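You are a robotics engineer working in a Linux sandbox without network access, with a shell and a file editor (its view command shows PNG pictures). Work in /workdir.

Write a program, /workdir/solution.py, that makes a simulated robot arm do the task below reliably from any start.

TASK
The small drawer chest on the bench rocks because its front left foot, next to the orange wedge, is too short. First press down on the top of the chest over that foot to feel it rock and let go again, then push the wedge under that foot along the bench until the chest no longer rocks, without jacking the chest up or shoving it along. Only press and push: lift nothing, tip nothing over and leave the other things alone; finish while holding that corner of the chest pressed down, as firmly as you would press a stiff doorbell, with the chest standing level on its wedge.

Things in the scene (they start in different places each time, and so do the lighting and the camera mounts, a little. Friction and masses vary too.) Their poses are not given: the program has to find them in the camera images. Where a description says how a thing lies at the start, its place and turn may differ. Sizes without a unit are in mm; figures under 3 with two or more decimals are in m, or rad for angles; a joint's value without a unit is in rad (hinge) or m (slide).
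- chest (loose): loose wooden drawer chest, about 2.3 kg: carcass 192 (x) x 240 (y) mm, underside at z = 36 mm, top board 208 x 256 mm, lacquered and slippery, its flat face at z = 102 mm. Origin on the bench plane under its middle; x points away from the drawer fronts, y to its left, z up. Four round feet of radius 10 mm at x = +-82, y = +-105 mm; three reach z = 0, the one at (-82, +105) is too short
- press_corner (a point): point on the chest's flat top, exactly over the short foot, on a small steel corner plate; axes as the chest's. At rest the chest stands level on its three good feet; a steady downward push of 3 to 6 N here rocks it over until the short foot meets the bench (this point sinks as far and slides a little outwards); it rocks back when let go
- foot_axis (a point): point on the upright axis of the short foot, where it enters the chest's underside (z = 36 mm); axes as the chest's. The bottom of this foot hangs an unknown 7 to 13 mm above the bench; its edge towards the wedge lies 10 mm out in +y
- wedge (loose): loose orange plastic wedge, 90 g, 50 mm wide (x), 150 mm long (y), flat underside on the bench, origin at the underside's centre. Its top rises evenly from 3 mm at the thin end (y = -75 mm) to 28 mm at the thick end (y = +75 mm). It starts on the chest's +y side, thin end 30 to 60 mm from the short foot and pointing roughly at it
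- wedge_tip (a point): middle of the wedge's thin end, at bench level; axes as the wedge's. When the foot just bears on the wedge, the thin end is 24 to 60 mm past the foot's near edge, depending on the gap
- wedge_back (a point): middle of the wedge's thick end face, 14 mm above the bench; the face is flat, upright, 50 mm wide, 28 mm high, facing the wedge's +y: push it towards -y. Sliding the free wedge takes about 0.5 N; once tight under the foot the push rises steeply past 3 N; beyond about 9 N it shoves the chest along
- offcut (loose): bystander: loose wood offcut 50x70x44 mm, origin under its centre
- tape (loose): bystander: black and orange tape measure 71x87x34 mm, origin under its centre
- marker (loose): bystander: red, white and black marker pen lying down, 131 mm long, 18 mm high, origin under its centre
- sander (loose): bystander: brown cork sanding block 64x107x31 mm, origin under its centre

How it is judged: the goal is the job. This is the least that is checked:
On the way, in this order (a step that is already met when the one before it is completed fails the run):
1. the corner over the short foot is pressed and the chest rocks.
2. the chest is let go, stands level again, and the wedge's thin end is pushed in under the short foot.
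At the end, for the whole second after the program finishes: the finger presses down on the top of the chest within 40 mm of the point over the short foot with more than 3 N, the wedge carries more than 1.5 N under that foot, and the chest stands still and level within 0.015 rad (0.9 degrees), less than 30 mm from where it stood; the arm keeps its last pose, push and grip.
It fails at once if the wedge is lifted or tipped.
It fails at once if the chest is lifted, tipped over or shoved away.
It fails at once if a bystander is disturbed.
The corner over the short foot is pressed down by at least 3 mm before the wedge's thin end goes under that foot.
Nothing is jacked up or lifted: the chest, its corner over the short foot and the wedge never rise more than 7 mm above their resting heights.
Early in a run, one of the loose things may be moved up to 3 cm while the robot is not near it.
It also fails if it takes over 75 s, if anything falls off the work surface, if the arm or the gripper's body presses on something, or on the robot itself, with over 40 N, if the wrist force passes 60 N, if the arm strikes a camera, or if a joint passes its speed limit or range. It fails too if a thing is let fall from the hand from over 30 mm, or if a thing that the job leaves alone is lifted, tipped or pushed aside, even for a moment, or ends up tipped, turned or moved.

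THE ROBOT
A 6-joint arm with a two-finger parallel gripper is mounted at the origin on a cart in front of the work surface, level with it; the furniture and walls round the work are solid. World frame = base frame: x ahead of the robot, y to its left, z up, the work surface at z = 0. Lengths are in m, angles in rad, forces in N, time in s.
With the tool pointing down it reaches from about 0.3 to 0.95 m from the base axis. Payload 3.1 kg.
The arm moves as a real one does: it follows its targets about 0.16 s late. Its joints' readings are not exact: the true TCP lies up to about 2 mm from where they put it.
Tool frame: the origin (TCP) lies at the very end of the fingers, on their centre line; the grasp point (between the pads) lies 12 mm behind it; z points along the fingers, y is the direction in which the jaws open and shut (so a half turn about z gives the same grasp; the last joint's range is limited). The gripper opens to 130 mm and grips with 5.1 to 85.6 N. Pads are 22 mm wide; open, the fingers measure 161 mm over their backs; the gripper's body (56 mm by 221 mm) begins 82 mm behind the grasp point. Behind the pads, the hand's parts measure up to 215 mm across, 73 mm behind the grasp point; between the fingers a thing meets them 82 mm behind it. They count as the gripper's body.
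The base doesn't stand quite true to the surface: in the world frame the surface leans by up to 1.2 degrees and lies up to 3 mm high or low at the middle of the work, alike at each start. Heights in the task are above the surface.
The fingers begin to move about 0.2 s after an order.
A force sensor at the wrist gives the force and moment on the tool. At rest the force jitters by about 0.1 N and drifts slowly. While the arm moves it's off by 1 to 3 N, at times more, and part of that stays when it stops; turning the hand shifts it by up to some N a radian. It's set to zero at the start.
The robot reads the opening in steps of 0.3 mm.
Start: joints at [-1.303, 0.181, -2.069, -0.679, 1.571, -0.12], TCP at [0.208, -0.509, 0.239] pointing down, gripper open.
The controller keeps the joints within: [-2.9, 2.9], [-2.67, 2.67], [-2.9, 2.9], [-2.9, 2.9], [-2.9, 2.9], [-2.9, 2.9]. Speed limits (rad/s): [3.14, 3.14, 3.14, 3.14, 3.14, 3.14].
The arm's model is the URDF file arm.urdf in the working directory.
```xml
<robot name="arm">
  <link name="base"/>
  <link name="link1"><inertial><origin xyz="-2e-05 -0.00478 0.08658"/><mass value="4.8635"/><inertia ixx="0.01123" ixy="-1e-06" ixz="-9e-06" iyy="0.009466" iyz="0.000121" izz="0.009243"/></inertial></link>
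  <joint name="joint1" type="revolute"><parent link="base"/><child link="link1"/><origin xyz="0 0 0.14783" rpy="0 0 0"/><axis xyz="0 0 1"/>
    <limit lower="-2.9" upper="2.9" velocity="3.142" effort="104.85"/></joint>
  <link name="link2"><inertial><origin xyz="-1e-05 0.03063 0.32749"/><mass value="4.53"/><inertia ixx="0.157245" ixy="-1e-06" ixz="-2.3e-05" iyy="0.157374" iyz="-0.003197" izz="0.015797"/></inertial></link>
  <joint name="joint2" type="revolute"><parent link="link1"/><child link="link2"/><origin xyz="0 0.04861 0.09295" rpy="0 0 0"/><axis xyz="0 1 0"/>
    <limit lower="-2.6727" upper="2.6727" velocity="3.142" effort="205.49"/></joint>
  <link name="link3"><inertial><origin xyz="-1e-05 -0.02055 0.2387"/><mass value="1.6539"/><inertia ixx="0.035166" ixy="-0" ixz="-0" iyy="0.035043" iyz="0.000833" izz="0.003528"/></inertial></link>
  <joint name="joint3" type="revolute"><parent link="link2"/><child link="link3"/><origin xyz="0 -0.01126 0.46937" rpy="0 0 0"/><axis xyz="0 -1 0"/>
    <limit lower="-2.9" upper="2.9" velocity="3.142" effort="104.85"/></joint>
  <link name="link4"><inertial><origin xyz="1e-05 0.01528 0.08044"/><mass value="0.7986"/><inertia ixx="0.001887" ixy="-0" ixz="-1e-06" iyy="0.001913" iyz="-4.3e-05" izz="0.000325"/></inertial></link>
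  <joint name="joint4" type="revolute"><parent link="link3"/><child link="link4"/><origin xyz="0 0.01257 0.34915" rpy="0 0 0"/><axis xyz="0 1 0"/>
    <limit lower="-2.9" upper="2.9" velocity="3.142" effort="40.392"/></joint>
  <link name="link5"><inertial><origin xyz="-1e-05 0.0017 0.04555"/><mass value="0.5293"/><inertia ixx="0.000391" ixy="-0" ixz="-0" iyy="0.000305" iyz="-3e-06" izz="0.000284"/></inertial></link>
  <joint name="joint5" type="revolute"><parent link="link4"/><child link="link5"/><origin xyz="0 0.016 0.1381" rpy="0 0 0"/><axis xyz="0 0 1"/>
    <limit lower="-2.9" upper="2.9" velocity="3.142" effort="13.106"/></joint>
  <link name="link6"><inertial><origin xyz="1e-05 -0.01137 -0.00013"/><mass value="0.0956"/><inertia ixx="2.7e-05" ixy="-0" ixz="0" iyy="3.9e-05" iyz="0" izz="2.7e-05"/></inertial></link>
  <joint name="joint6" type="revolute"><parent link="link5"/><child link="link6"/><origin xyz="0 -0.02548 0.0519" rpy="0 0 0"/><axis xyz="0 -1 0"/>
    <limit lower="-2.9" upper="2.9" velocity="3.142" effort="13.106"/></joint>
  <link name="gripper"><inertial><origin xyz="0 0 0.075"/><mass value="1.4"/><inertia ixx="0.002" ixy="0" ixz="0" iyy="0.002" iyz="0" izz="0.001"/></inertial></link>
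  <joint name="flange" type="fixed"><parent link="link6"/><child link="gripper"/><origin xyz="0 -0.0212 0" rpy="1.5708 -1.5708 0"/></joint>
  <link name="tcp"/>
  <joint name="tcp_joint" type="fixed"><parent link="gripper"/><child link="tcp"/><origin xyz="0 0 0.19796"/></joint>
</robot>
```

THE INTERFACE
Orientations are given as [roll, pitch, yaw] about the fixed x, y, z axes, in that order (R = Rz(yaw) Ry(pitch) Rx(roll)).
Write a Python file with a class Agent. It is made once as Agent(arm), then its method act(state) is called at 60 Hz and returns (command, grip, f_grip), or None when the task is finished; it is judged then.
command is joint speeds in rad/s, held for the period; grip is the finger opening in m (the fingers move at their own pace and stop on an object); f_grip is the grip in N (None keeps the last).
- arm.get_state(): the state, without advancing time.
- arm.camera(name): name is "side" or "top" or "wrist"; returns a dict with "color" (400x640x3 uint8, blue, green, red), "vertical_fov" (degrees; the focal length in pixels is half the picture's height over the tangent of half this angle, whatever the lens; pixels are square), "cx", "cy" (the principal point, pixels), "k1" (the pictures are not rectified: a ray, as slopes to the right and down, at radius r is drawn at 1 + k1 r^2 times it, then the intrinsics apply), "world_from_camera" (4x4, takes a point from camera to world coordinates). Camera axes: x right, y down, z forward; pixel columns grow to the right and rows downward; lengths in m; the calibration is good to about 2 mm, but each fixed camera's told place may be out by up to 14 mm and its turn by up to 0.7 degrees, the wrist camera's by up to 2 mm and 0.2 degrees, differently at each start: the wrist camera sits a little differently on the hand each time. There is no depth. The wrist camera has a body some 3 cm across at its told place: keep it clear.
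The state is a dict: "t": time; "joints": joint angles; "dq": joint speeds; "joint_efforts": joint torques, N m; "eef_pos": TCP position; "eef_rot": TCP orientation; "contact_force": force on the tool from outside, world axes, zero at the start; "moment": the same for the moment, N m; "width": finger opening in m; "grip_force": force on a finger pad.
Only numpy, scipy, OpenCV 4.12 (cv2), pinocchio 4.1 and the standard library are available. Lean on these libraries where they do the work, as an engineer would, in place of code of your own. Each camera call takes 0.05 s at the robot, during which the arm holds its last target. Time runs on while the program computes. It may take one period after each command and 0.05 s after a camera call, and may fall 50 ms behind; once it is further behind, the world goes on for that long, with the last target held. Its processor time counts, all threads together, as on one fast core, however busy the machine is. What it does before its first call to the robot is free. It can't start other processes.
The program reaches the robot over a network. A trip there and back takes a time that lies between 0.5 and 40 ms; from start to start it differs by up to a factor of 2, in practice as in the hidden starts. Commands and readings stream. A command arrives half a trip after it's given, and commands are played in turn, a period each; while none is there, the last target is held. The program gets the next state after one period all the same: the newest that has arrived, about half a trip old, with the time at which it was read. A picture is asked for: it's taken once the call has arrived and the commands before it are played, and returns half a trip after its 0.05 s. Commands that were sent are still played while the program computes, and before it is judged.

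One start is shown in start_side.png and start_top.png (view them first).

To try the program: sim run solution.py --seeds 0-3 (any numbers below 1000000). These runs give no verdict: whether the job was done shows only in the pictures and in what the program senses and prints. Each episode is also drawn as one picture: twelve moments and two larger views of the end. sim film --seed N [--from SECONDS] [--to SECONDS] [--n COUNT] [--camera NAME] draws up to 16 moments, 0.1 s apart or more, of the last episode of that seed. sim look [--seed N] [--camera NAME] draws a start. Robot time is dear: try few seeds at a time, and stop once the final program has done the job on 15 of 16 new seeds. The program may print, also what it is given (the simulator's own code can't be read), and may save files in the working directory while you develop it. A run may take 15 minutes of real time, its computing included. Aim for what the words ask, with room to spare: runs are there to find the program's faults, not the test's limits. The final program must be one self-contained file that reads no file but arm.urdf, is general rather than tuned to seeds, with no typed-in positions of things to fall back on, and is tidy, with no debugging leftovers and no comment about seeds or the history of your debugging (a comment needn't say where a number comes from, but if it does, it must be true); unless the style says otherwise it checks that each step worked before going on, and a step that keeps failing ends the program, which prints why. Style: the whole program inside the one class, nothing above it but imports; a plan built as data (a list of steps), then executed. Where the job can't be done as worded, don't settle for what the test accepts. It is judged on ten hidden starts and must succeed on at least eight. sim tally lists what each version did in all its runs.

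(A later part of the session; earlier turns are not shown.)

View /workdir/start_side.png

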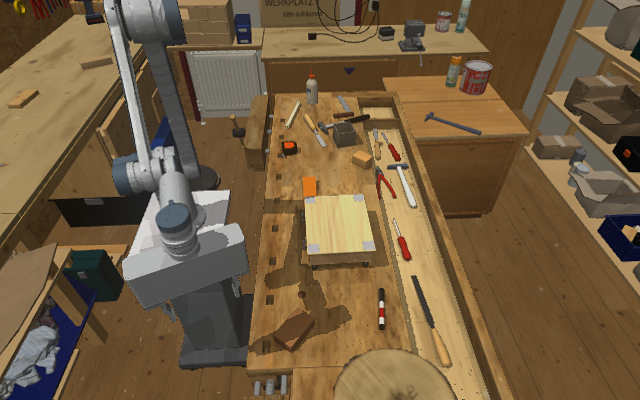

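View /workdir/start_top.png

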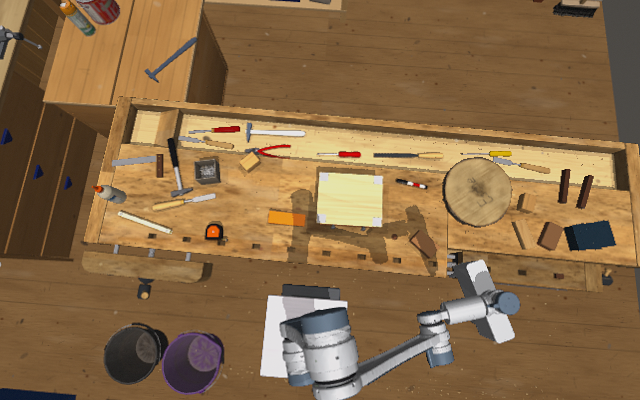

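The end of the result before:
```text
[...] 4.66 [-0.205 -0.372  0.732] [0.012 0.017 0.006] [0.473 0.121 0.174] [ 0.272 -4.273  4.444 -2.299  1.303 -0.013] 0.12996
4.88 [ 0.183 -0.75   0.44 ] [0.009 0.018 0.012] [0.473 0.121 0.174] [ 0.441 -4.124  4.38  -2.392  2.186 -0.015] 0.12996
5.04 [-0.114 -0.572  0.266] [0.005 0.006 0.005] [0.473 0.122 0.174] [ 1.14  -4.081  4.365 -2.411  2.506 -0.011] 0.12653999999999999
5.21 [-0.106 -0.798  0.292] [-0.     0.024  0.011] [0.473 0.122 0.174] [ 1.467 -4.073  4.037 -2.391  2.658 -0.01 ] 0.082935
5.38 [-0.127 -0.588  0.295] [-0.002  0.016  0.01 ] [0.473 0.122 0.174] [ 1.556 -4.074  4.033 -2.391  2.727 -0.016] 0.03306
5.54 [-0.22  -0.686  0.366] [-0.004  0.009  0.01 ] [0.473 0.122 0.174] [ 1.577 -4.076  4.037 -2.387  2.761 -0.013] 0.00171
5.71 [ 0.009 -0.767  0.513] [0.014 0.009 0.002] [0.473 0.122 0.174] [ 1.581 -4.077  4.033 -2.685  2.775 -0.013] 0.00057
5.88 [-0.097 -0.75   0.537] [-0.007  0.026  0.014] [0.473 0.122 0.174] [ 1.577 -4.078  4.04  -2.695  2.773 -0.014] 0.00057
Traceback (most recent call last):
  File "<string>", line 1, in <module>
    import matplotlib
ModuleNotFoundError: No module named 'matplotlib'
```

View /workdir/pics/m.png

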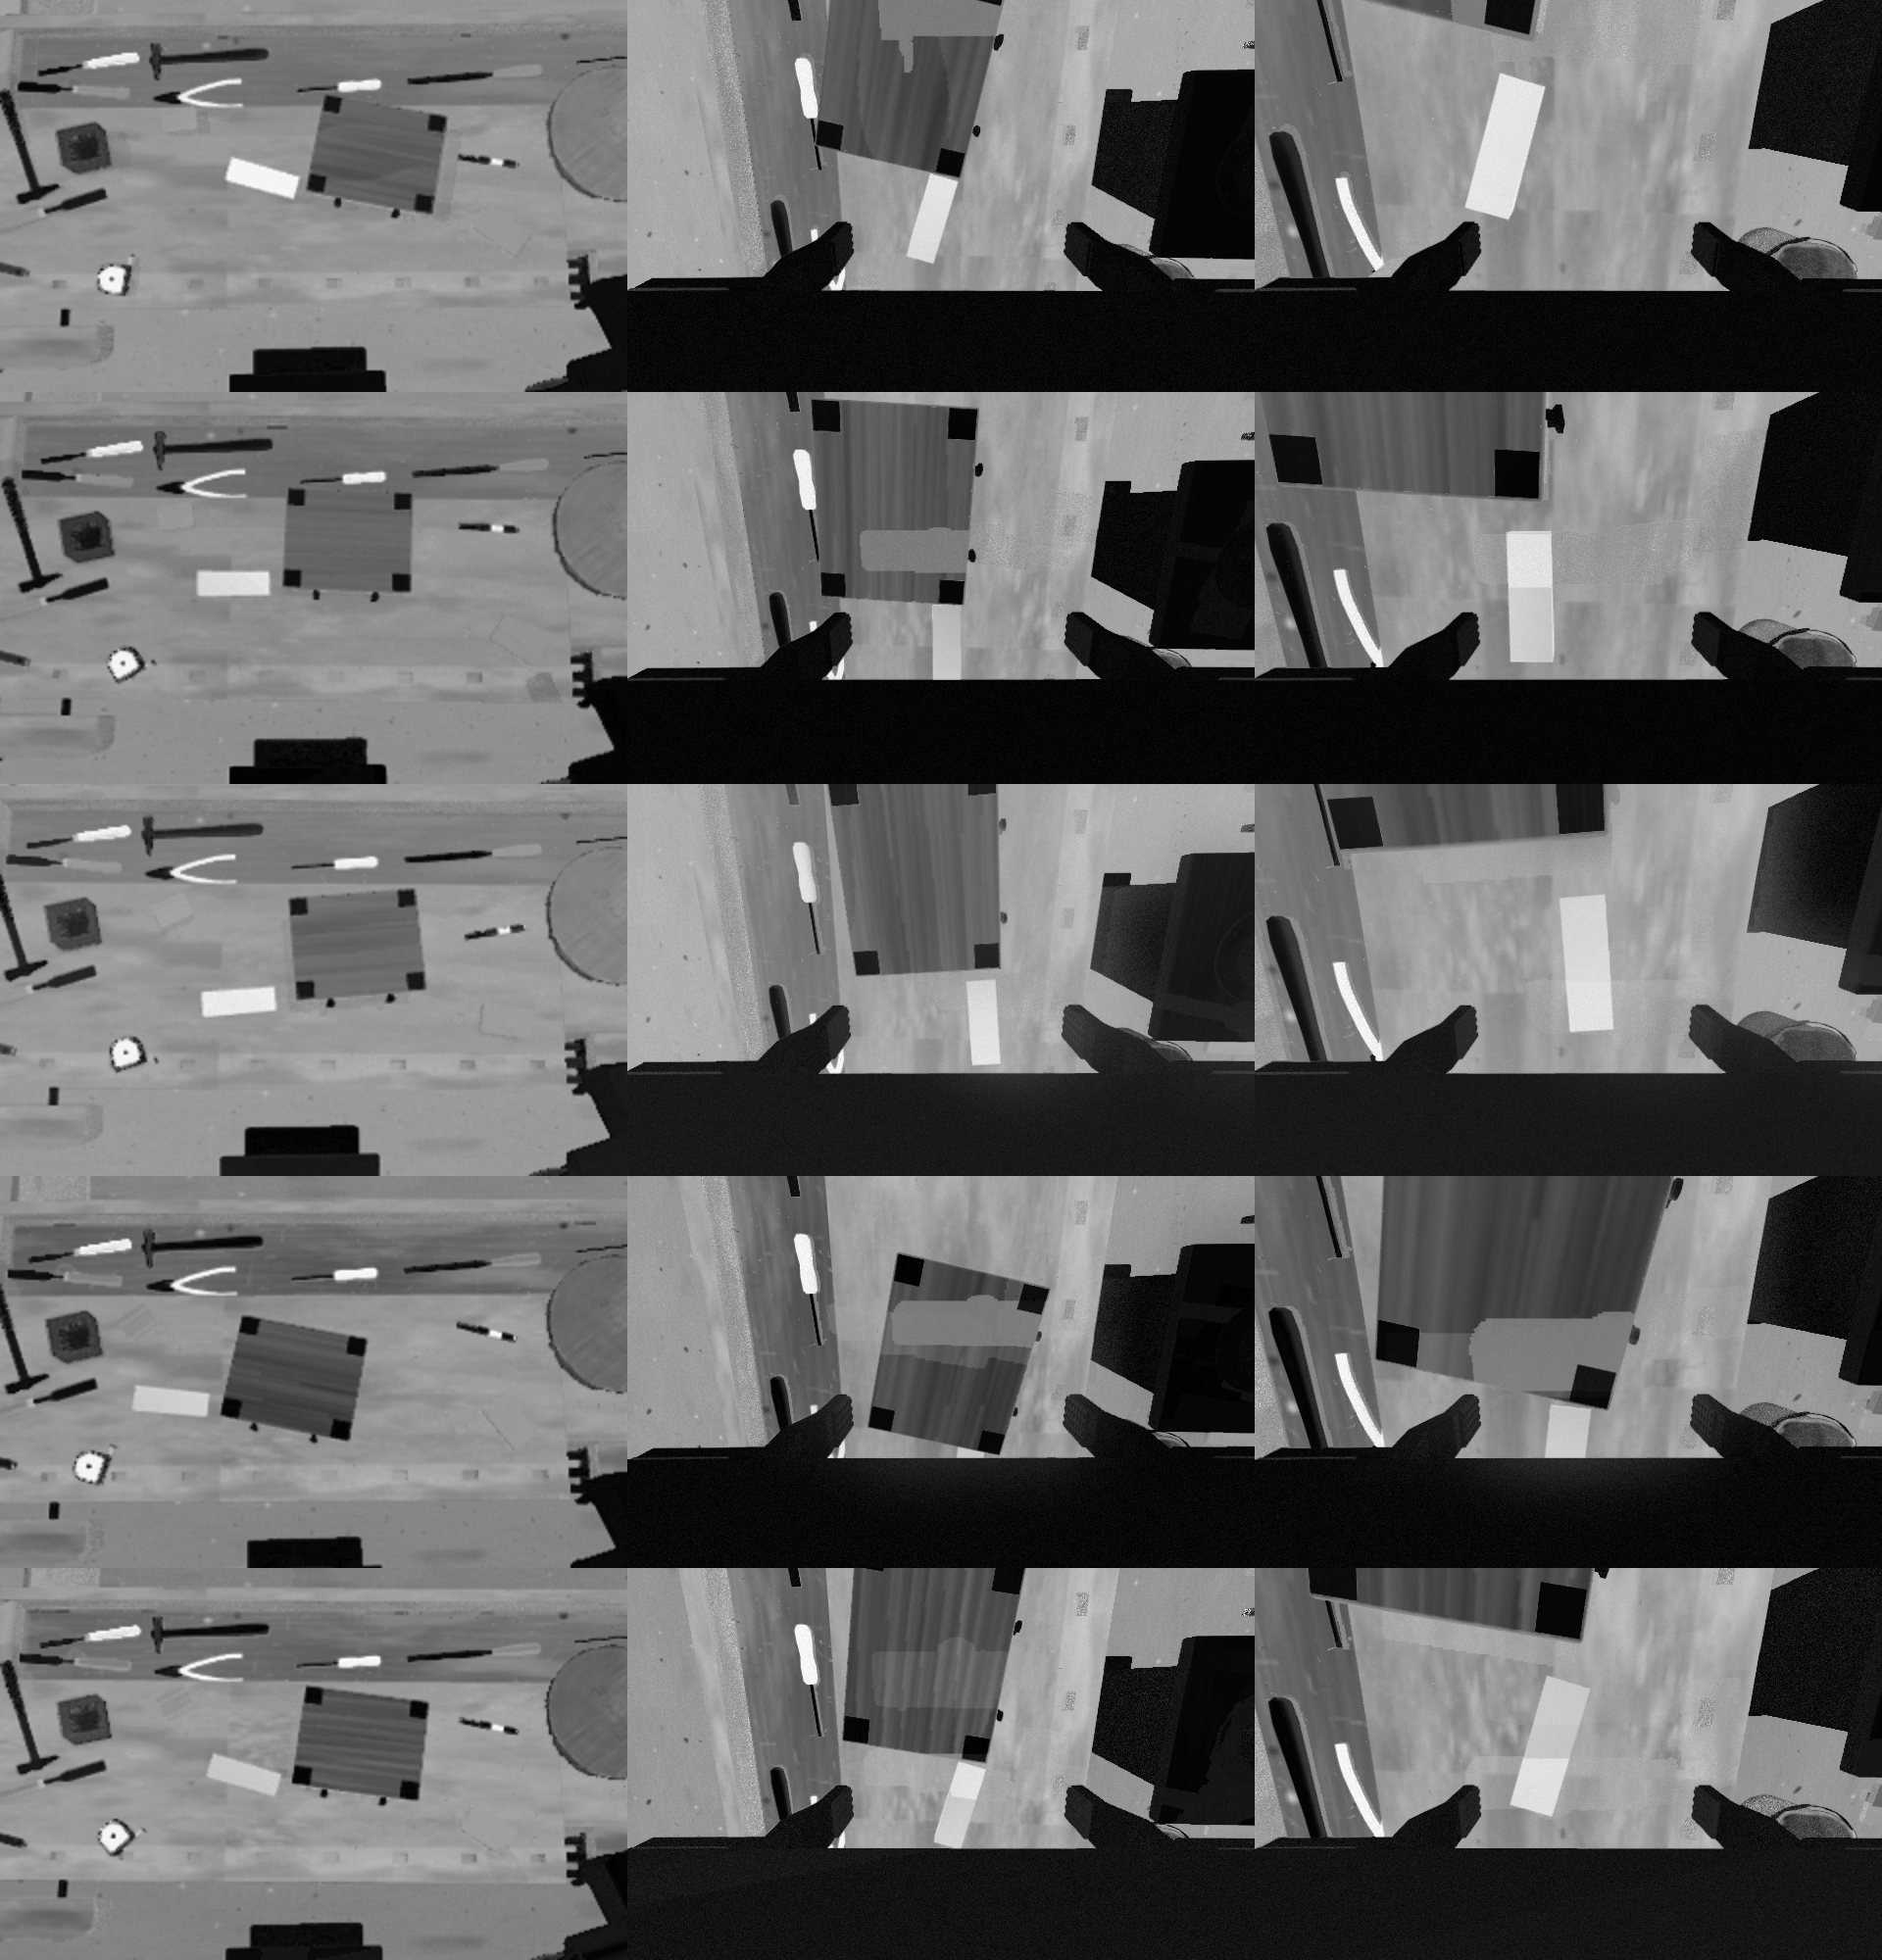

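```bash
cd /workdir; cat > dev/rect.py <<'E'
import pickle,glob,cv2,numpy as np
D=[pickle.load(open(f,'rb')) for f in sorted(glob.glob('dev/d_*.pkl'))]
def proj(c,P):
    T=c['world_from_camera'];p=(P-T[:3,3])@T[:3,:3];s=p[...,:2]/p[...,2:];s=s*(1+c['k1']*(s**2).sum(-1,keepdims=True))
    return s*200/np.tan(np.radians(c['vertical_fov']/2))+[c['cx'],c['cy']]
out=[]
for k,(x0,y0) in ((1,(.40,-.25)),(3,(.33,-.14))):
    c=D[k][0][2]
    X,Y=np.meshgrid(x0+np.arange(960)/3000,y0+np.arange(1000)/3000)
    uv=proj(c,np.dstack([X,Y,X*0+.102])).astype('f4')
    im=cv2.remap(c['color'],uv[...,0],uv[...,1],cv2.INTER_CUBIC);out.append(im)
    S=cv2.cvtColor(im,cv2.COLOR_BGR2HSV)[...,1]
    for ct in cv2.findContours((S<(50 if k==1 else 38)).astype('u1'),cv2.RETR_EXTERNAL,cv2.CHAIN_APPROX_NONE)[0]:
        if cv2.contourArea(ct)>5000: r=cv2.minAreaRect(ct);print(k,np.array(r[0])/3,np.array(r[1])/3,r[2],cv2.contourArea(ct)**.5/3)
cv2.imwrite('pics/m.png',np.hstack(out))
E
python3 dev/rect.py
```

View /workdir/pics/m.png

```text
1 [294.66666667 318.83333333] [28.33333333 50.        ] 90.0 31.974816479362143
1 [123.32307943 273.31540934] [34.76121267 35.1125234 ] 86.8201675415039 33.7573037364591
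1 [289.82529704 263.14674886] [34.23521423 34.52039591] 86.49646759033203 33.2030788398372
1 [110.57404582  56.96243286] [34.92398071 35.05709839] 86.72950744628906 34.16626016018337
1 [279.14715576  47.77597555] [34.49024709 34.17397563] 87.1375961303711 33.5435040904594
1 [159.83333333  21.5       ] [ 43.         319.66666667] 90.0 82.5769001867014
3 [159.83333333 311.66666667] [ 42.66666667 319.66666667] 90.0 112.98008674098281
3 [133.7739563  265.61730957] [34.07910156 34.69675446] 76.60750579833984 33.426536364591136
3 [295.4383138  228.67466227] [33.44867198 33.99828084] 77.25471496582031 32.863353450309965
3 [85.20470174 57.19579061] [33.42441305 33.74338277] 77.24246978759766 32.65986323710904
3 [249.22495524  20.45644633] [34.32171631 34.5137914 ] 77.19573211669922 33.66171580759232
```

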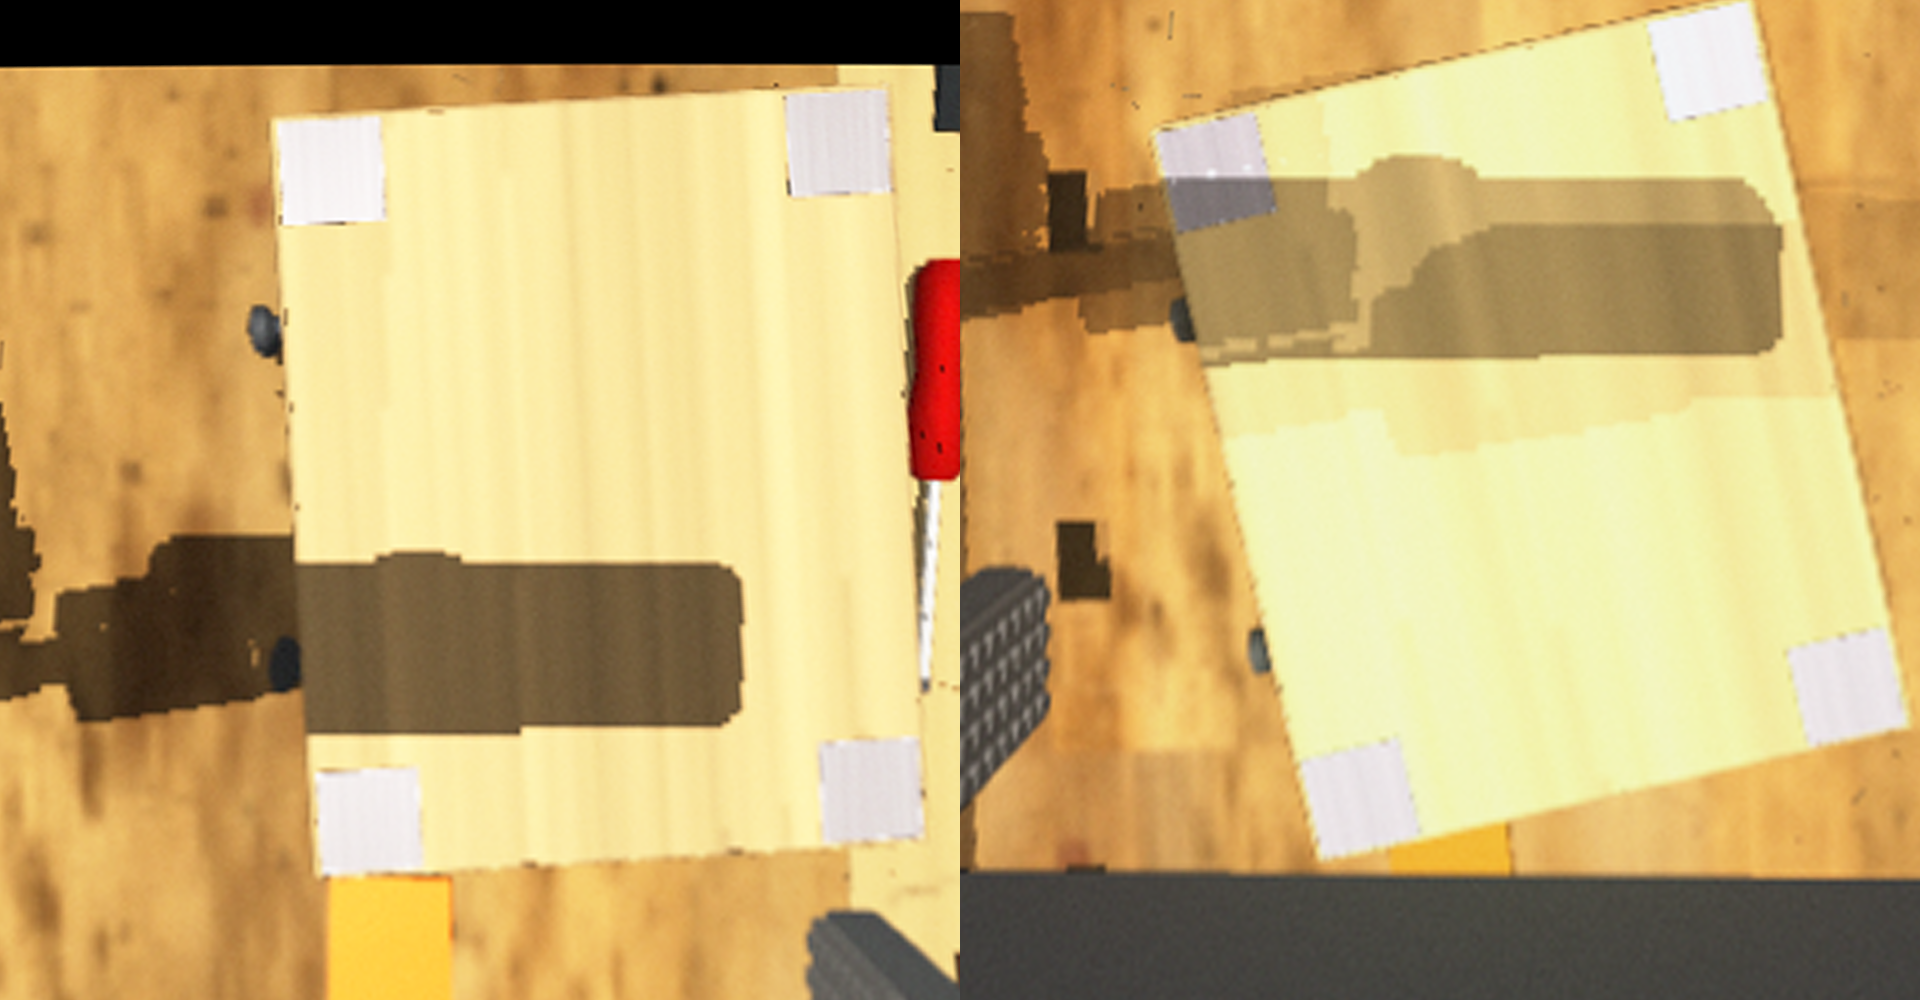

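```bash
cd /workdir; cat > solution.py <<'E'
import cv2
import numpy as np
import pinocchio as pin
from scipy.ndimage import map_coordinates
from scipy.optimize import least_squares


class Agent:
    """Rocks a chest, pushes a wedge under its short foot and holds that corner down.

    Poses of things are [x, y, z, roll, pitch, yaw]. The hand always points down; its
    "turn" is the yaw of the thing it works on, and the jaws open along that thing's x.
    Whatever takes time is a generator that yields one joint speed command per period.
    """

    class StepFailed(Exception):
        """A step's check did not pass."""

    # Step, what it is for, the step to go on from when it fails, tries allowed.
    PLAN = [
        ("sight_chest", "find the chest from above", "sight_chest", 3),
        ("survey_chest", "measure the chest with the wrist camera", "sight_chest", 3),
        ("rock_chest", "press the corner, feel it rock and let go", "survey_chest", 2),
        ("survey_wedge", "see the chest level again and measure the wedge", "survey_wedge", 3),
        ("lead_wedge", "steer the thin end in under the foot", "survey_wedge", 3),
        ("seat_wedge", "push the wedge until it is tight", "survey_wedge", 2),
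        ("hold_corner", "hold the corner down with the chest level", "survey_wedge", 3),
    ]

    DT = 1 / 60
    TIME_LIMIT = 73.0
    MAX_JOINT_SPEED = 2.4
    MAX_FORCE = 30.0

    # Chest, in its own frame.
    TOP = 0.102
    BOARD_HALF = np.array([0.104, 0.128])
    PLATE_CENTRE = np.array([0.084, 0.108])
    PLATE_HALF = 0.017
    CORNER = np.array([-0.082, 0.105, TOP])
    FOOT = np.array([-0.082, 0.105, 0.0])
    FOOT_RADIUS = 0.010
    OUTWARDS = np.array([-0.788, 0.616, 0.0])  # square to the diagonal it rocks about
    ROCK_LEVER = 0.129                         # from that diagonal to the short foot

    # Wedge, in its own frame.
    WEDGE_HALF = np.array([0.025, 0.075])
    WEDGE_THIN = 0.003
    WEDGE_SLOPE = 0.025 / 0.150
    WEDGE_PIVOT = 0.020                        # y of its centre of mass

    # Hand.
    OPEN = 0.13
    PUSH_OPENING = 0.024                       # both fingers bear on the thick end
    FINGER_HALF = 0.011
    PUSH_HEIGHT = 0.011
    CAMERA_AHEAD = 0.071
    CLEAR_ROWS = 285                           # the gripper's body hides the rows below
    TRAVEL_HEIGHT = 0.15

    # Forces.
    TOUCH_FORCE = 1.5
    PRESS_FORCE = 9.0
    TIGHT_FORCE = 3.0

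    def __init__(self, arm):
        self.arm = arm
        self.model = pin.buildModelFromUrdf("arm.urdf")
        self.data = self.model.createData()
        self.tcp = self.model.getFrameId("tcp")
        self.plate_edges = self.make_plate_edges()
        self.wedge_edges = self.make_wedge_edges()
        self.state = self.joint_target = None
        self.forces = []
        self.force_zero = np.zeros(3)
        self.sag = np.zeros(3)                 # target minus reading of the TCP at rest
        self.opening = self.OPEN
        self.chest = self.wedge = None
        self.rest_height = self.gap = None     # of the corner, and under the foot, as felt
        self.program = self.execute(self.PLAN)

    def act(self, state):
        self.state = state
        if self.joint_target is None:
            self.joint_target = np.array(state["joints"])
        self.forces = self.forces[-29:] + [np.array(state["contact_force"])]
        if state["t"] > self.TIME_LIMIT:
            print("Stopped: out of time.")
            return None
        if np.linalg.norm(self.force()) > self.MAX_FORCE:
            print("Stopped: the hand ran into something.")
            return None
        speeds = next(self.program, None)
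        return None if speeds is None else (speeds, self.opening, 20.0)

    def execute(self, plan):
        names = [step[0] for step in plan]
        failures = dict.fromkeys(names, 0)
        index = 0
        while index < len(plan):
            name, purpose, resume, tries = plan[index]
            try:
                outcome = yield from getattr(self, name)()
                print(f"{self.state['t']:5.1f} s  {name}: {outcome}")
                index += 1
            except self.StepFailed as why:
                print(f"{self.state['t']:5.1f} s  {name} failed: {why}")
                failures[name] += 1
                yield from self.rise()
                if failures[name] == tries:
                    print(f"Stopped: could not {purpose}: {why}.")
                    return
                index = names.index(resume)

    def require(self, condition, why):
        if not condition:
            raise self.StepFailed(why)

    # ------------------------------------------------------------------ steps

    def sight_chest(self):
        if self.chest is not None:
            yield from self.travel(*self.parking)
        else:
            self.parking = (np.array(self.state["eef_pos"]), self.hand()[1])
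        yield from self.wait(0.1)
        view = self.take_view("top")
        within_reach = np.array([0.6, 0, 0, 0, 0, 0])
        pose = self.search(view, self.plate_edges, within_reach, (0.3, 0.45, 0.7), 0.010)
        self.chest = self.refine(view, self.plate_edges, pose, "chest")
        return f"chest at {self.describe(self.chest)}"

    def survey_chest(self):
        self.opening = self.OPEN
        yield from self.travel(self.place(self.chest, [0, self.CAMERA_AHEAD - 0.03, 0.35]), self.chest[5])
        view = self.take_view("wrist")
        pose = self.search(view, self.plate_edges, self.chest, (0.06, 0.06, 0.3), 0.006)
        self.chest = self.refine(view, self.plate_edges, pose, "chest", free=range(6))
        return f"chest at {self.describe(self.chest)}"

    def rock_chest(self):
        yield from self.hover_over_corner()
        self.rest_height = yield from self.touch_corner()
        outwards = self.rotation(self.chest) @ self.OUTWARDS
        arc = outwards * self.TOP / self.ROCK_LEVER - [0, 0, 1]
        touch, turn = self.hand()
        landed = yield from self.creep(arc, 0.006, 0.022, lambda: self.force()[2] > self.PRESS_FORCE)
        yield from self.wait(0.4)
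        self.gap = self.rest_height - self.state["eef_pos"][2]
        yield from self.move(touch + [0, 0, 0.003], turn, 0.02)
        self.require(landed, "the corner gave way without the foot meeting the bench")
        self.require(self.gap > 0.004, f"the corner sank only {self.gap * 1000:.1f} mm")
        return f"the corner sank {self.gap * 1000:.1f} mm"

    def survey_wedge(self):
        self.opening = self.OPEN
        if self.wedge is None:
            self.wedge = self.chest.copy()
            self.wedge[:3] = self.place(self.chest, self.FOOT + [0, 0.125, 0])
        for _ in range(3):
            expected = self.wedge
            yield from self.travel(self.place(expected, [0, self.CAMERA_AHEAD - 0.05, 0.27]), expected[5])
            view = self.take_view("wrist")
            self.track_chest(view)
            self.track_wedge(view, (0.06, 0.06, 0.6))
            if np.linalg.norm(self.wedge[:2] - expected[:2]) < 0.02:
                break
        aside, past = self.foot_on_wedge()
        return f"foot {aside * 1000:.0f} mm off the wedge's line, thin end {past * 1000:.0f} mm past it"

    def lead_wedge(self):
        self.opening = self.PUSH_OPENING
        behind = self.push_point(self.wedge, clearance=0.012)
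        yield from self.travel(behind + [0, 0, 0.045], self.wedge[5])
        self.tare()
        yield from self.move(behind, self.wedge[5], 0.05, guard=6.0)
        goal = max(self.bearing_depth() - 0.016, 0.010)
        for _ in range(9):
            aside, past = self.foot_on_wedge()
            if past > goal - 0.004:
                break
            target = self.steer(min(goal - past, 0.03))
            yield from self.move(self.push_point(target), target[5], 0.035, guard=6.0)
            yield from self.wait(0.35)
            self.wedge = target
            self.track_wedge(self.take_view("wrist"), (0.02, 0.02, 0.2))
        else:
            raise self.StepFailed("the wedge does not follow the fingers")
        if abs(aside) > self.WEDGE_HALF[0] - self.FOOT_RADIUS:
            yield from self.back_off()
            raise self.StepFailed(f"the foot is {aside * 1000:.0f} mm off the wedge's line")
        return f"foot {aside * 1000:.0f} mm off the wedge's line, thin end {past * 1000:.0f} mm past it"

    def seat_wedge(self):
        ahead = self.rotation(self.wedge) @ [0, -1, 0]
        yield from self.wait(0.3)
        self.tare()
        start = np.array(self.state["eef_pos"])
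        slack = (self.push_point(self.wedge) - start) @ ahead
        stroke = slack + self.bearing_depth() + 0.012 - self.foot_on_wedge()[1]
        tight = yield from self.creep(ahead, 0.005, stroke, lambda: -self.force() @ ahead > self.TIGHT_FORCE)
        yield from self.wait(0.15)
        push = -self.force() @ ahead
        self.wedge[:3] += ahead * ((self.state["eef_pos"] - start) @ ahead - slack)
        yield from self.back_off()
        self.track_wedge(self.take_view("wrist"), (0.02, 0.02, 0.2))
        self.require(tight, "the wedge did not come tight")
        aside, past = self.foot_on_wedge()
        return f"tight at {push:.1f} N, foot {aside * 1000:.0f} mm off its line, thin end {past * 1000:.0f} mm past it"

    def hold_corner(self):
        yield from self.hover_over_corner()
        height = yield from self.touch_corner()
        down = np.array([0, 0, -1.0])
        firm = yield from self.creep(down, 0.002, 0.006, lambda: self.force()[2] > self.PRESS_FORCE)
        yield from self.wait(1.0)
        sunk = self.rest_height - self.state["eef_pos"][2]
        return f"{firm} {self.force()[2]:.1f} N, touch {(height-self.rest_height)*1000:.1f} sunk {sunk * 1000:.1f} mm"

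    # --------------------------------------------------------- parts of steps

    def hover_over_corner(self):
        """Check the chest's place from close by, then shut the fingers over its corner."""
        self.opening = self.OPEN
        yield from self.travel(self.place(self.chest, self.CORNER + [0, 0, 0.08]), self.chest[5])
        self.track_chest(self.take_view("wrist"))
        self.opening = 0.0
        yield from self.move(self.place(self.chest, self.CORNER + [0, 0, 0.012]), self.chest[5], 0.08)
        yield from self.wait(0.6)
        self.require(self.state["width"] < 0.004, "the fingers did not shut")
        self.tare()

    def touch_corner(self):
        """Go down until the fingers meet the top; returns the height at which they did."""
        down = np.array([0, 0, -1.0])
        met = yield from self.creep(down, 0.005, 0.025, lambda: self.force()[2] > self.TOUCH_FORCE)
        self.require(met, "the fingers did not meet the chest")
        return self.state["eef_pos"][2]

    def back_off(self):
        position, turn = self.hand()
        yield from self.move(position + self.rotation(self.wedge) @ [0, 0.01, 0], turn, 0.03)
        yield from self.wait(0.3)

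    def push_point(self, wedge, clearance=0.0):
        return self.place(wedge, [0, self.WEDGE_HALF[1] + self.FINGER_HALF + clearance, self.PUSH_HEIGHT])

    def foot_on_wedge(self):
        """How far the foot is off the wedge's line, and the thin end past its near edge."""
        foot = (self.place(self.chest, self.FOOT) - self.wedge[:3]) @ self.rotation(self.wedge)
        return foot[0], foot[1] + self.FOOT_RADIUS + self.WEDGE_HALF[1]

    def bearing_depth(self):
        """How far past the foot's edge the thin end must go to fill the gap that was felt."""
        return (self.gap - self.WEDGE_THIN) / self.WEDGE_SLOPE

    def steer(self, distance, radius=0.25):
        """The wedge's pose after a push along an arc that turns it towards the foot."""
        pivot = self.place(self.wedge, [0, self.WEDGE_PIVOT, 0])
        to_foot = (self.place(self.chest, self.FOOT) - pivot) @ self.rotation(self.wedge)
        turn = np.clip(np.arctan2(to_foot[0], -to_foot[1]), -distance / radius, distance / radius)
        pose = self.wedge.copy()
        pose[5] += turn / 2
        pivot += self.rotation(pose) @ [0, -distance, 0]
        pose[5] += turn / 2
        pose[:3] = pivot - self.rotation(pose) @ [0, self.WEDGE_PIVOT, 0]
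        return pose

    # ----------------------------------------------------------------- motion

    def force(self, samples=5):
        return np.mean(self.forces[-samples:], axis=0) - self.force_zero

    def tare(self):
        self.force_zero = np.mean(self.forces[-12:], axis=0)

    def forward(self, joints):
        pin.framesForwardKinematics(self.model, self.data, joints)
        return self.data.oMf[self.tcp].copy()

    def hand(self):
        """The position and turn that the hand has been sent to."""
        pose = self.forward(self.joint_target)
        return pose.translation - self.sag, np.arctan2(pose.rotation[0, 0], -pose.rotation[1, 0])

    def command(self, position, turn):
        """Joint speeds that take the arm's target to this pose within one period."""
        rotation = pin.rpy.rpyToMatrix(np.pi, 0.0, turn - np.pi / 2)
        joints = self.joint_target.copy()
        for _ in range(3):
            pose = self.forward(joints)
            error = np.r_[position + self.sag - pose.translation, pin.log3(rotation @ pose.rotation.T)]
            jacobian = pin.computeFrameJacobian(self.model, self.data, joints, self.tcp, pin.LOCAL_WORLD_ALIGNED)
            joints += np.linalg.solve(jacobian, error)
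        self.require(np.all(np.abs(joints) < self.model.upperPositionLimit - 0.05), "the pose is out of reach")
        speeds = (joints - self.joint_target) / self.DT
        speeds /= max(1.0, np.abs(speeds).max() / self.MAX_JOINT_SPEED)
        self.joint_target = self.joint_target + speeds * self.DT
        return speeds

    def wait(self, seconds):
        for _ in range(round(seconds / self.DT)):
            yield np.zeros(6)

    def move(self, position, turn, speed, guard=np.inf):
        """A smooth straight move at this mean speed; fails if the force passes the guard."""
        start, start_turn = self.hand()
        distance = np.linalg.norm(position - start)
        seconds = max(distance / speed, 2.2 * np.sqrt(distance), abs(turn - start_turn) / 0.8, 0.3)
        for u in np.linspace(0, 1, round(seconds / self.DT) + 1)[1:]:
            self.require(np.linalg.norm(self.force()) < guard, "the fingers met unexpected resistance")
            s = u ** 3 * (10 - 15 * u + 6 * u ** 2)
            yield self.command(start + s * (position - start), start_turn + s * (turn - start_turn))

    def creep(self, direction, speed, distance, done):
        """A slow steady move until done(); returns whether that happened within the distance."""
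        start, turn = self.hand()
        for s in np.arange(0, distance, speed * self.DT):
            if done():
                return True
            yield self.command(start + s * direction, turn)
        return False

    def rise(self):
        position, turn = self.hand()
        if position[2] < self.TRAVEL_HEIGHT - 0.001:
            yield from self.move(np.r_[position[:2], self.TRAVEL_HEIGHT], turn, 0.2)

    def travel(self, position, turn):
        """Go somewhere above the things' height, come to rest and note the arm's sag there."""
        opening, self.opening = self.opening, min(self.opening, self.state["width"])
        yield from self.rise()
        self.opening = opening
        if position[2] < self.TRAVEL_HEIGHT:
            yield from self.move(np.r_[position[:2], self.TRAVEL_HEIGHT], turn, 0.3)
        yield from self.move(position, turn, 0.3)
        yield from self.wait(0.6)
        self.sag = self.forward(self.joint_target).translation - self.state["eef_pos"]

    # ----------------------------------------------------------------- vision

    @staticmethod
    def rotation(pose):
        return pin.rpy.rpyToMatrix(*pose[3:])

    def place(self, pose, points):
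        return np.asarray(points) @ self.rotation(pose).T + pose[:3]

    @staticmethod
    def describe(pose):
        return f"{np.round(pose[:3], 4)} m, turned {np.round(pose[3:], 3)} rad"

    @staticmethod
    def outline(half, along_x, along_y):
        """Points round a rectangle about the origin, with their outward normals."""
        points, normals = [], []
        for side in (-1, 1):
            for u in np.linspace(-0.7, 0.7, along_x):
                points.append([u * half[0], side * half[1], 0])
                normals.append([0, side, 0])
            for u in np.linspace(-0.8, 0.8, along_y):
                points.append([side * half[0], u * half[1], 0])
                normals.append([side, 0, 0])
        return np.array(points), np.array(normals, float)

    def make_plate_edges(self):
        """Edge points of the grey corner plates; normals point to the more colourful side."""
        points, normals = self.outline([self.PLATE_HALF] * 2, 5, 5)
        centres = [np.r_[self.PLATE_CENTRE * [i, j], self.TOP] for i in (-1, 1) for j in (-1, 1)]
        return np.vstack([points + centre for centre in centres]), np.vstack([normals] * 4)

    def make_wedge_edges(self):
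        """Edge points of the wedge's top; normals point to the more colourful side."""
        points, normals = self.outline(self.WEDGE_HALF, 10, 20)
        points[:, 2] = self.WEDGE_THIN + self.WEDGE_SLOPE * (points[:, 1] + self.WEDGE_HALF[1])
        return points, -normals

    def take_view(self, name):
        """A picture reduced to its colour saturation, which shadows change little."""
        view = self.arm.camera(name)
        saturation = cv2.cvtColor(view["color"], cv2.COLOR_BGR2HSV)[..., 1].astype(np.float32)
        view["saturation"] = cv2.GaussianBlur(saturation, (0, 0), 0.7)
        view["rows"] = self.CLEAR_ROWS if name == "wrist" else len(saturation)
        return view

    @staticmethod
    def project(view, points):
        frame = np.asarray(view["world_from_camera"])
        local = (points - frame[:3, 3]) @ frame[:3, :3]
        slopes = local[..., :2] / local[..., 2:]
        slopes *= 1 + view["k1"] * np.sum(slopes ** 2, axis=-1, keepdims=True)
        focal = len(view["color"]) / 2 / np.tan(np.radians(view["vertical_fov"]) / 2)
        return focal * slopes + [view["cx"], view["cy"]]

    @staticmethod
    def sample(view, pixels):
        """Saturation at these pixels; NaN outside the clear part of the picture."""
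        return map_coordinates(view["saturation"][:view["rows"]], np.moveaxis(pixels[..., ::-1], -1, 0),
                               order=1, cval=np.nan)

    def search(self, view, edges, guess, span, step):
        """The (x, y, yaw) within +-span of the guess whose edges show the most contrast."""
        points, normals = edges[0][2::5], edges[1][2::5]
        probes = np.stack([points - step * normals, points + step * normals])
        grid = np.meshgrid(*(np.arange(-half, half + step / 2, step) for half in span[:2]), [0.0])
        shifts = np.stack(grid, axis=-1).reshape(-1, 3)
        candidates = []
        for turn in np.arange(-span[2], span[2] + 1e-9, step / 0.14):
            pose = guess + [0, 0, 0, 0, 0, turn]
            pale, vivid = self.sample(view, self.project(view, self.place(pose, probes)[:, :, None] + shifts))
            scores = np.nansum(np.tanh((vivid - pale) / 40), axis=0)
            pose[:3] += shifts[scores.argmax()]
            candidates.append((scores.max(), pose))
        return max(candidates, key=lambda candidate: candidate[0])[1]

    def refine(self, view, edges, pose, name, free=(0, 1, 5)):
        """Fit the free parts of the pose to the saturation steps next to the model's edges."""
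        points, normals = edges
        pose, free = pose.copy(), list(free)
        for reach in (0.010, 0.005, 0.003):
            offsets = np.linspace(-reach, reach, 41)
            lines = self.project(view, self.place(pose, points[:, None] + normals[:, None] * offsets[:, None]))
            across = lines[:, -1] - lines[:, 0]
            across /= np.linalg.norm(across, axis=1, keepdims=True)
            rise = self.sample(view, lines + across[:, None]) - self.sample(view, lines - across[:, None])
            visible = ~np.isnan(rise).any(axis=1)
            found = visible & (np.nan_to_num(rise).max(axis=1) > 8)
            self.require(found.sum() >= 20, f"the {name} is not in view")
            weights = np.maximum(rise[found] - 0.7 * rise[found].max(axis=1, keepdims=True), 0)[..., None]
            seen = (lines[found] * weights).sum(axis=1) / weights.sum(axis=1)

            def misfit(values):
                trial = pose.copy()
                trial[free] = values
                return np.sum((self.project(view, self.place(trial, points[found])) - seen) * across[found], axis=1)

            fit = least_squares(misfit, pose[free], loss="cauchy", f_scale=reach * 150, x_scale=0.01, max_nfev=25)
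            pose[free] = fit.x
        share = np.sum(np.abs(fit.fun) < 1.2) / visible.sum()
        self.fit_info = (name, visible.sum(), round(share, 2), round(float(np.median(np.abs(fit.fun))), 2))
        self.require(share > 0.6, f"only {share:.0%} of the {name}'s edges match the picture")
        return pose

    def track_chest(self, view):
        pose = self.search(view, self.plate_edges, self.chest, (0.04, 0.04, 0.2), 0.005)
        self.chest = self.refine(view, self.plate_edges, pose, "chest")

    def track_wedge(self, view, span):
        """Update the wedge's pose from those of its edges that the chest does not hide."""
        points, normals = self.wedge_edges
        to_chest = lambda p: (p - self.chest[:3]) @ self.rotation(self.chest)
        pose = self.search(view, self.wedge_edges, self.wedge, span, 0.005)
        eye, edge = to_chest(np.asarray(view["world_from_camera"])[:3, 3]), to_chest(self.place(pose, points))
        at_top = edge + (eye - edge) * (self.TOP - edge[:, 2:]) / (eye[2] - edge[:, 2:])
        clear = np.any(np.abs(at_top[:, :2]) > self.BOARD_HALF + 0.005, axis=1)
        self.wedge = self.refine(view, (points[clear], normals[clear]), pose, "wedge")
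E
cat > dev/off.py <<'E'
import sys,pickle,glob,time,numpy as np
sys.path.insert(0,'.')
from solution import Agent
np.set_printoptions(precision=4,suppress=True)
class A:
    def camera(s,n): return dict(s.p)
for f in sorted(glob.glob('dev/d_*.pkl')):
    P=pickle.load(open(f,'rb'))[0];arm=A();a=Agent(arm);print(f)
    try:
        t=time.time();arm.p=P[0];v=a.take_view('top')
        p=a.search(v,a.plate_edges,np.array([.6,0,0,0,0,0]),(.3,.45,.7),.01);a.chest=a.refine(v,a.plate_edges,p,'chest');print(p,a.chest,a.fit_info,time.time()-t)
        t=time.time();arm.p=P[2];v=a.take_view('wrist')
        p=a.search(v,a.plate_edges,a.chest,(.06,.06,.3),.006);a.chest=a.refine(v,a.plate_edges,p,'chest',range(6));print(a.chest,a.fit_info,time.time()-t)
        a.wedge=a.chest.copy();a.wedge[:3]=a.place(a.chest,a.FOOT+[0,.125,0])
        for k in (2,3):
            t=time.time();arm.p=P[k];v=a.take_view('wrist')
            a.track_wedge(v,(.06,.06,.6));print('w',a.wedge,a.fit_info,time.time()-t,a.foot_on_wedge())
        a.track_chest(v);print(a.chest,a.fit_info)
    except Agent.StepFailed as e: print('FAIL',e)
E
OMP_NUM_THREADS=1 python3 dev/off.py
```

```text
dev/d_1799222953686940757.pkl
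[ 0.6  -0.15  0.    0.    0.   -0.2 ] [ 0.5984 -0.1512  0.      0.      0.     -0.219 ] ('chest', np.int64(80), np.float64(1.0), 0.25) 0.36564087867736816
[ 0.5776 -0.1567  0.0071 -0.0383  0.0478 -0.2201] ('chest', np.int64(40), np.float64(1.0), 0.09) 0.03628683090209961
w [ 0.5552  0.0799  0.0023 -0.0383  0.0478 -0.2859] ('wedge', np.int64(50), np.float64(1.0), 0.12) 0.04408073425292969 (np.float64(-0.0007985722415996342), np.float64(-0.03650443648645009))
w [ 0.5555  0.0839  0.0023 -0.0383  0.0478 -0.2889] ('wedge', np.int64(60), np.float64(0.68), 0.25) 0.04871988296508789 (np.float64(0.00039288686930291167), np.float64(-0.04046710010736146))
FAIL the chest is not in view
dev/d_1799222953791136302.pkl
[ 0.6    -0.1     0.      0.      0.     -0.0571] [ 0.604  -0.0979  0.      0.      0.     -0.0515] ('chest', np.int64(80), np.float64(1.0), 0.15) 0.30464935302734375
[ 0.5985 -0.0911  0.0024 -0.0207  0.0188 -0.0584] ('chest', np.int64(80), np.float64(1.0), 0.14) 0.026675701141357422
w [ 0.5304  0.1054 -0.0008 -0.0207  0.0188  0.0213] ('wedge', np.int64(50), np.float64(0.62), 0.19) 0.04023337364196777 (np.float64(-0.009560459909267821), np.float64(-0.0017122220397378374))
w [ 0.5303  0.1485 -0.0008 -0.0207  0.0188  0.0103] ('wedge', np.int64(60), np.float64(0.87), 0.27) 0.04646944999694824 (np.float64(-0.008877525081908477), np.float64(-0.044967018532374975))
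[ 0.5991 -0.0906  0.0024 -0.0207  0.0188 -0.0599] ('chest', np.int64(40), np.float64(1.0), 0.29)
dev/d_1799222954260692038.pkl
[ 0.55   -0.1     0.      0.      0.      0.0857] [ 0.5544 -0.101   0.      0.      0.      0.0644] ('chest', np.int64(80), np.float64(1.0), 0.06) 0.3135256767272949
[ 0.5636 -0.1211  0.0029 -0.0147  0.0135  0.0643] ('chest', np.int64(59), np.float64(1.0), 0.11) 0.029521942138671875
w [ 0.468   0.0848  0.0006 -0.0147  0.0135  0.0767] ('wedge', np.int64(50), np.float64(0.68), 0.07) 0.04475975036621094 (np.float64(-0.0012207896478032866), np.float64(-0.021643859854989345))
w [ 0.4658  0.1194  0.0006 -0.0147  0.0135  0.078 ] ('wedge', np.int64(60), np.float64(0.9), 0.13) 0.04449725151062012 (np.float64(-0.0018304631515952121), np.float64(-0.05631437068300578))
[ 0.5645 -0.1204  0.0029 -0.0147  0.0135  0.065 ] ('chest', np.int64(34), np.float64(1.0), 0.31)
dev/d_1799222954399588217.pkl
[ 0.51  0.01  0.    0.    0.   -0.2 ] [ 0.5107  0.0096  0.      0.      0.     -0.2309] ('chest', np.int64(80), np.float64(1.0), 0.17) 0.3185150623321533
[ 0.5201  0.0018 -0.0007 -0.0235  0.0051 -0.2216] ('chest', np.int64(77), np.float64(1.0), 0.22) 0.02705669403076172
FAIL the wedge is not in view
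dev/d_1799222961468737743.pkl
[ 0.55   -0.12    0.      0.      0.     -0.1286] [ 0.5546 -0.1214  0.      0.      0.     -0.1617] ('chest', np.int64(80), np.float64(1.0), 0.17) 0.3112812042236328
[ 0.5547 -0.1255  0.0016 -0.0135 -0.0016 -0.1592] ('chest', np.int64(52), np.float64(1.0), 0.22) 0.028011798858642578
FAIL only 48% of the wedge's edges match the picture
```

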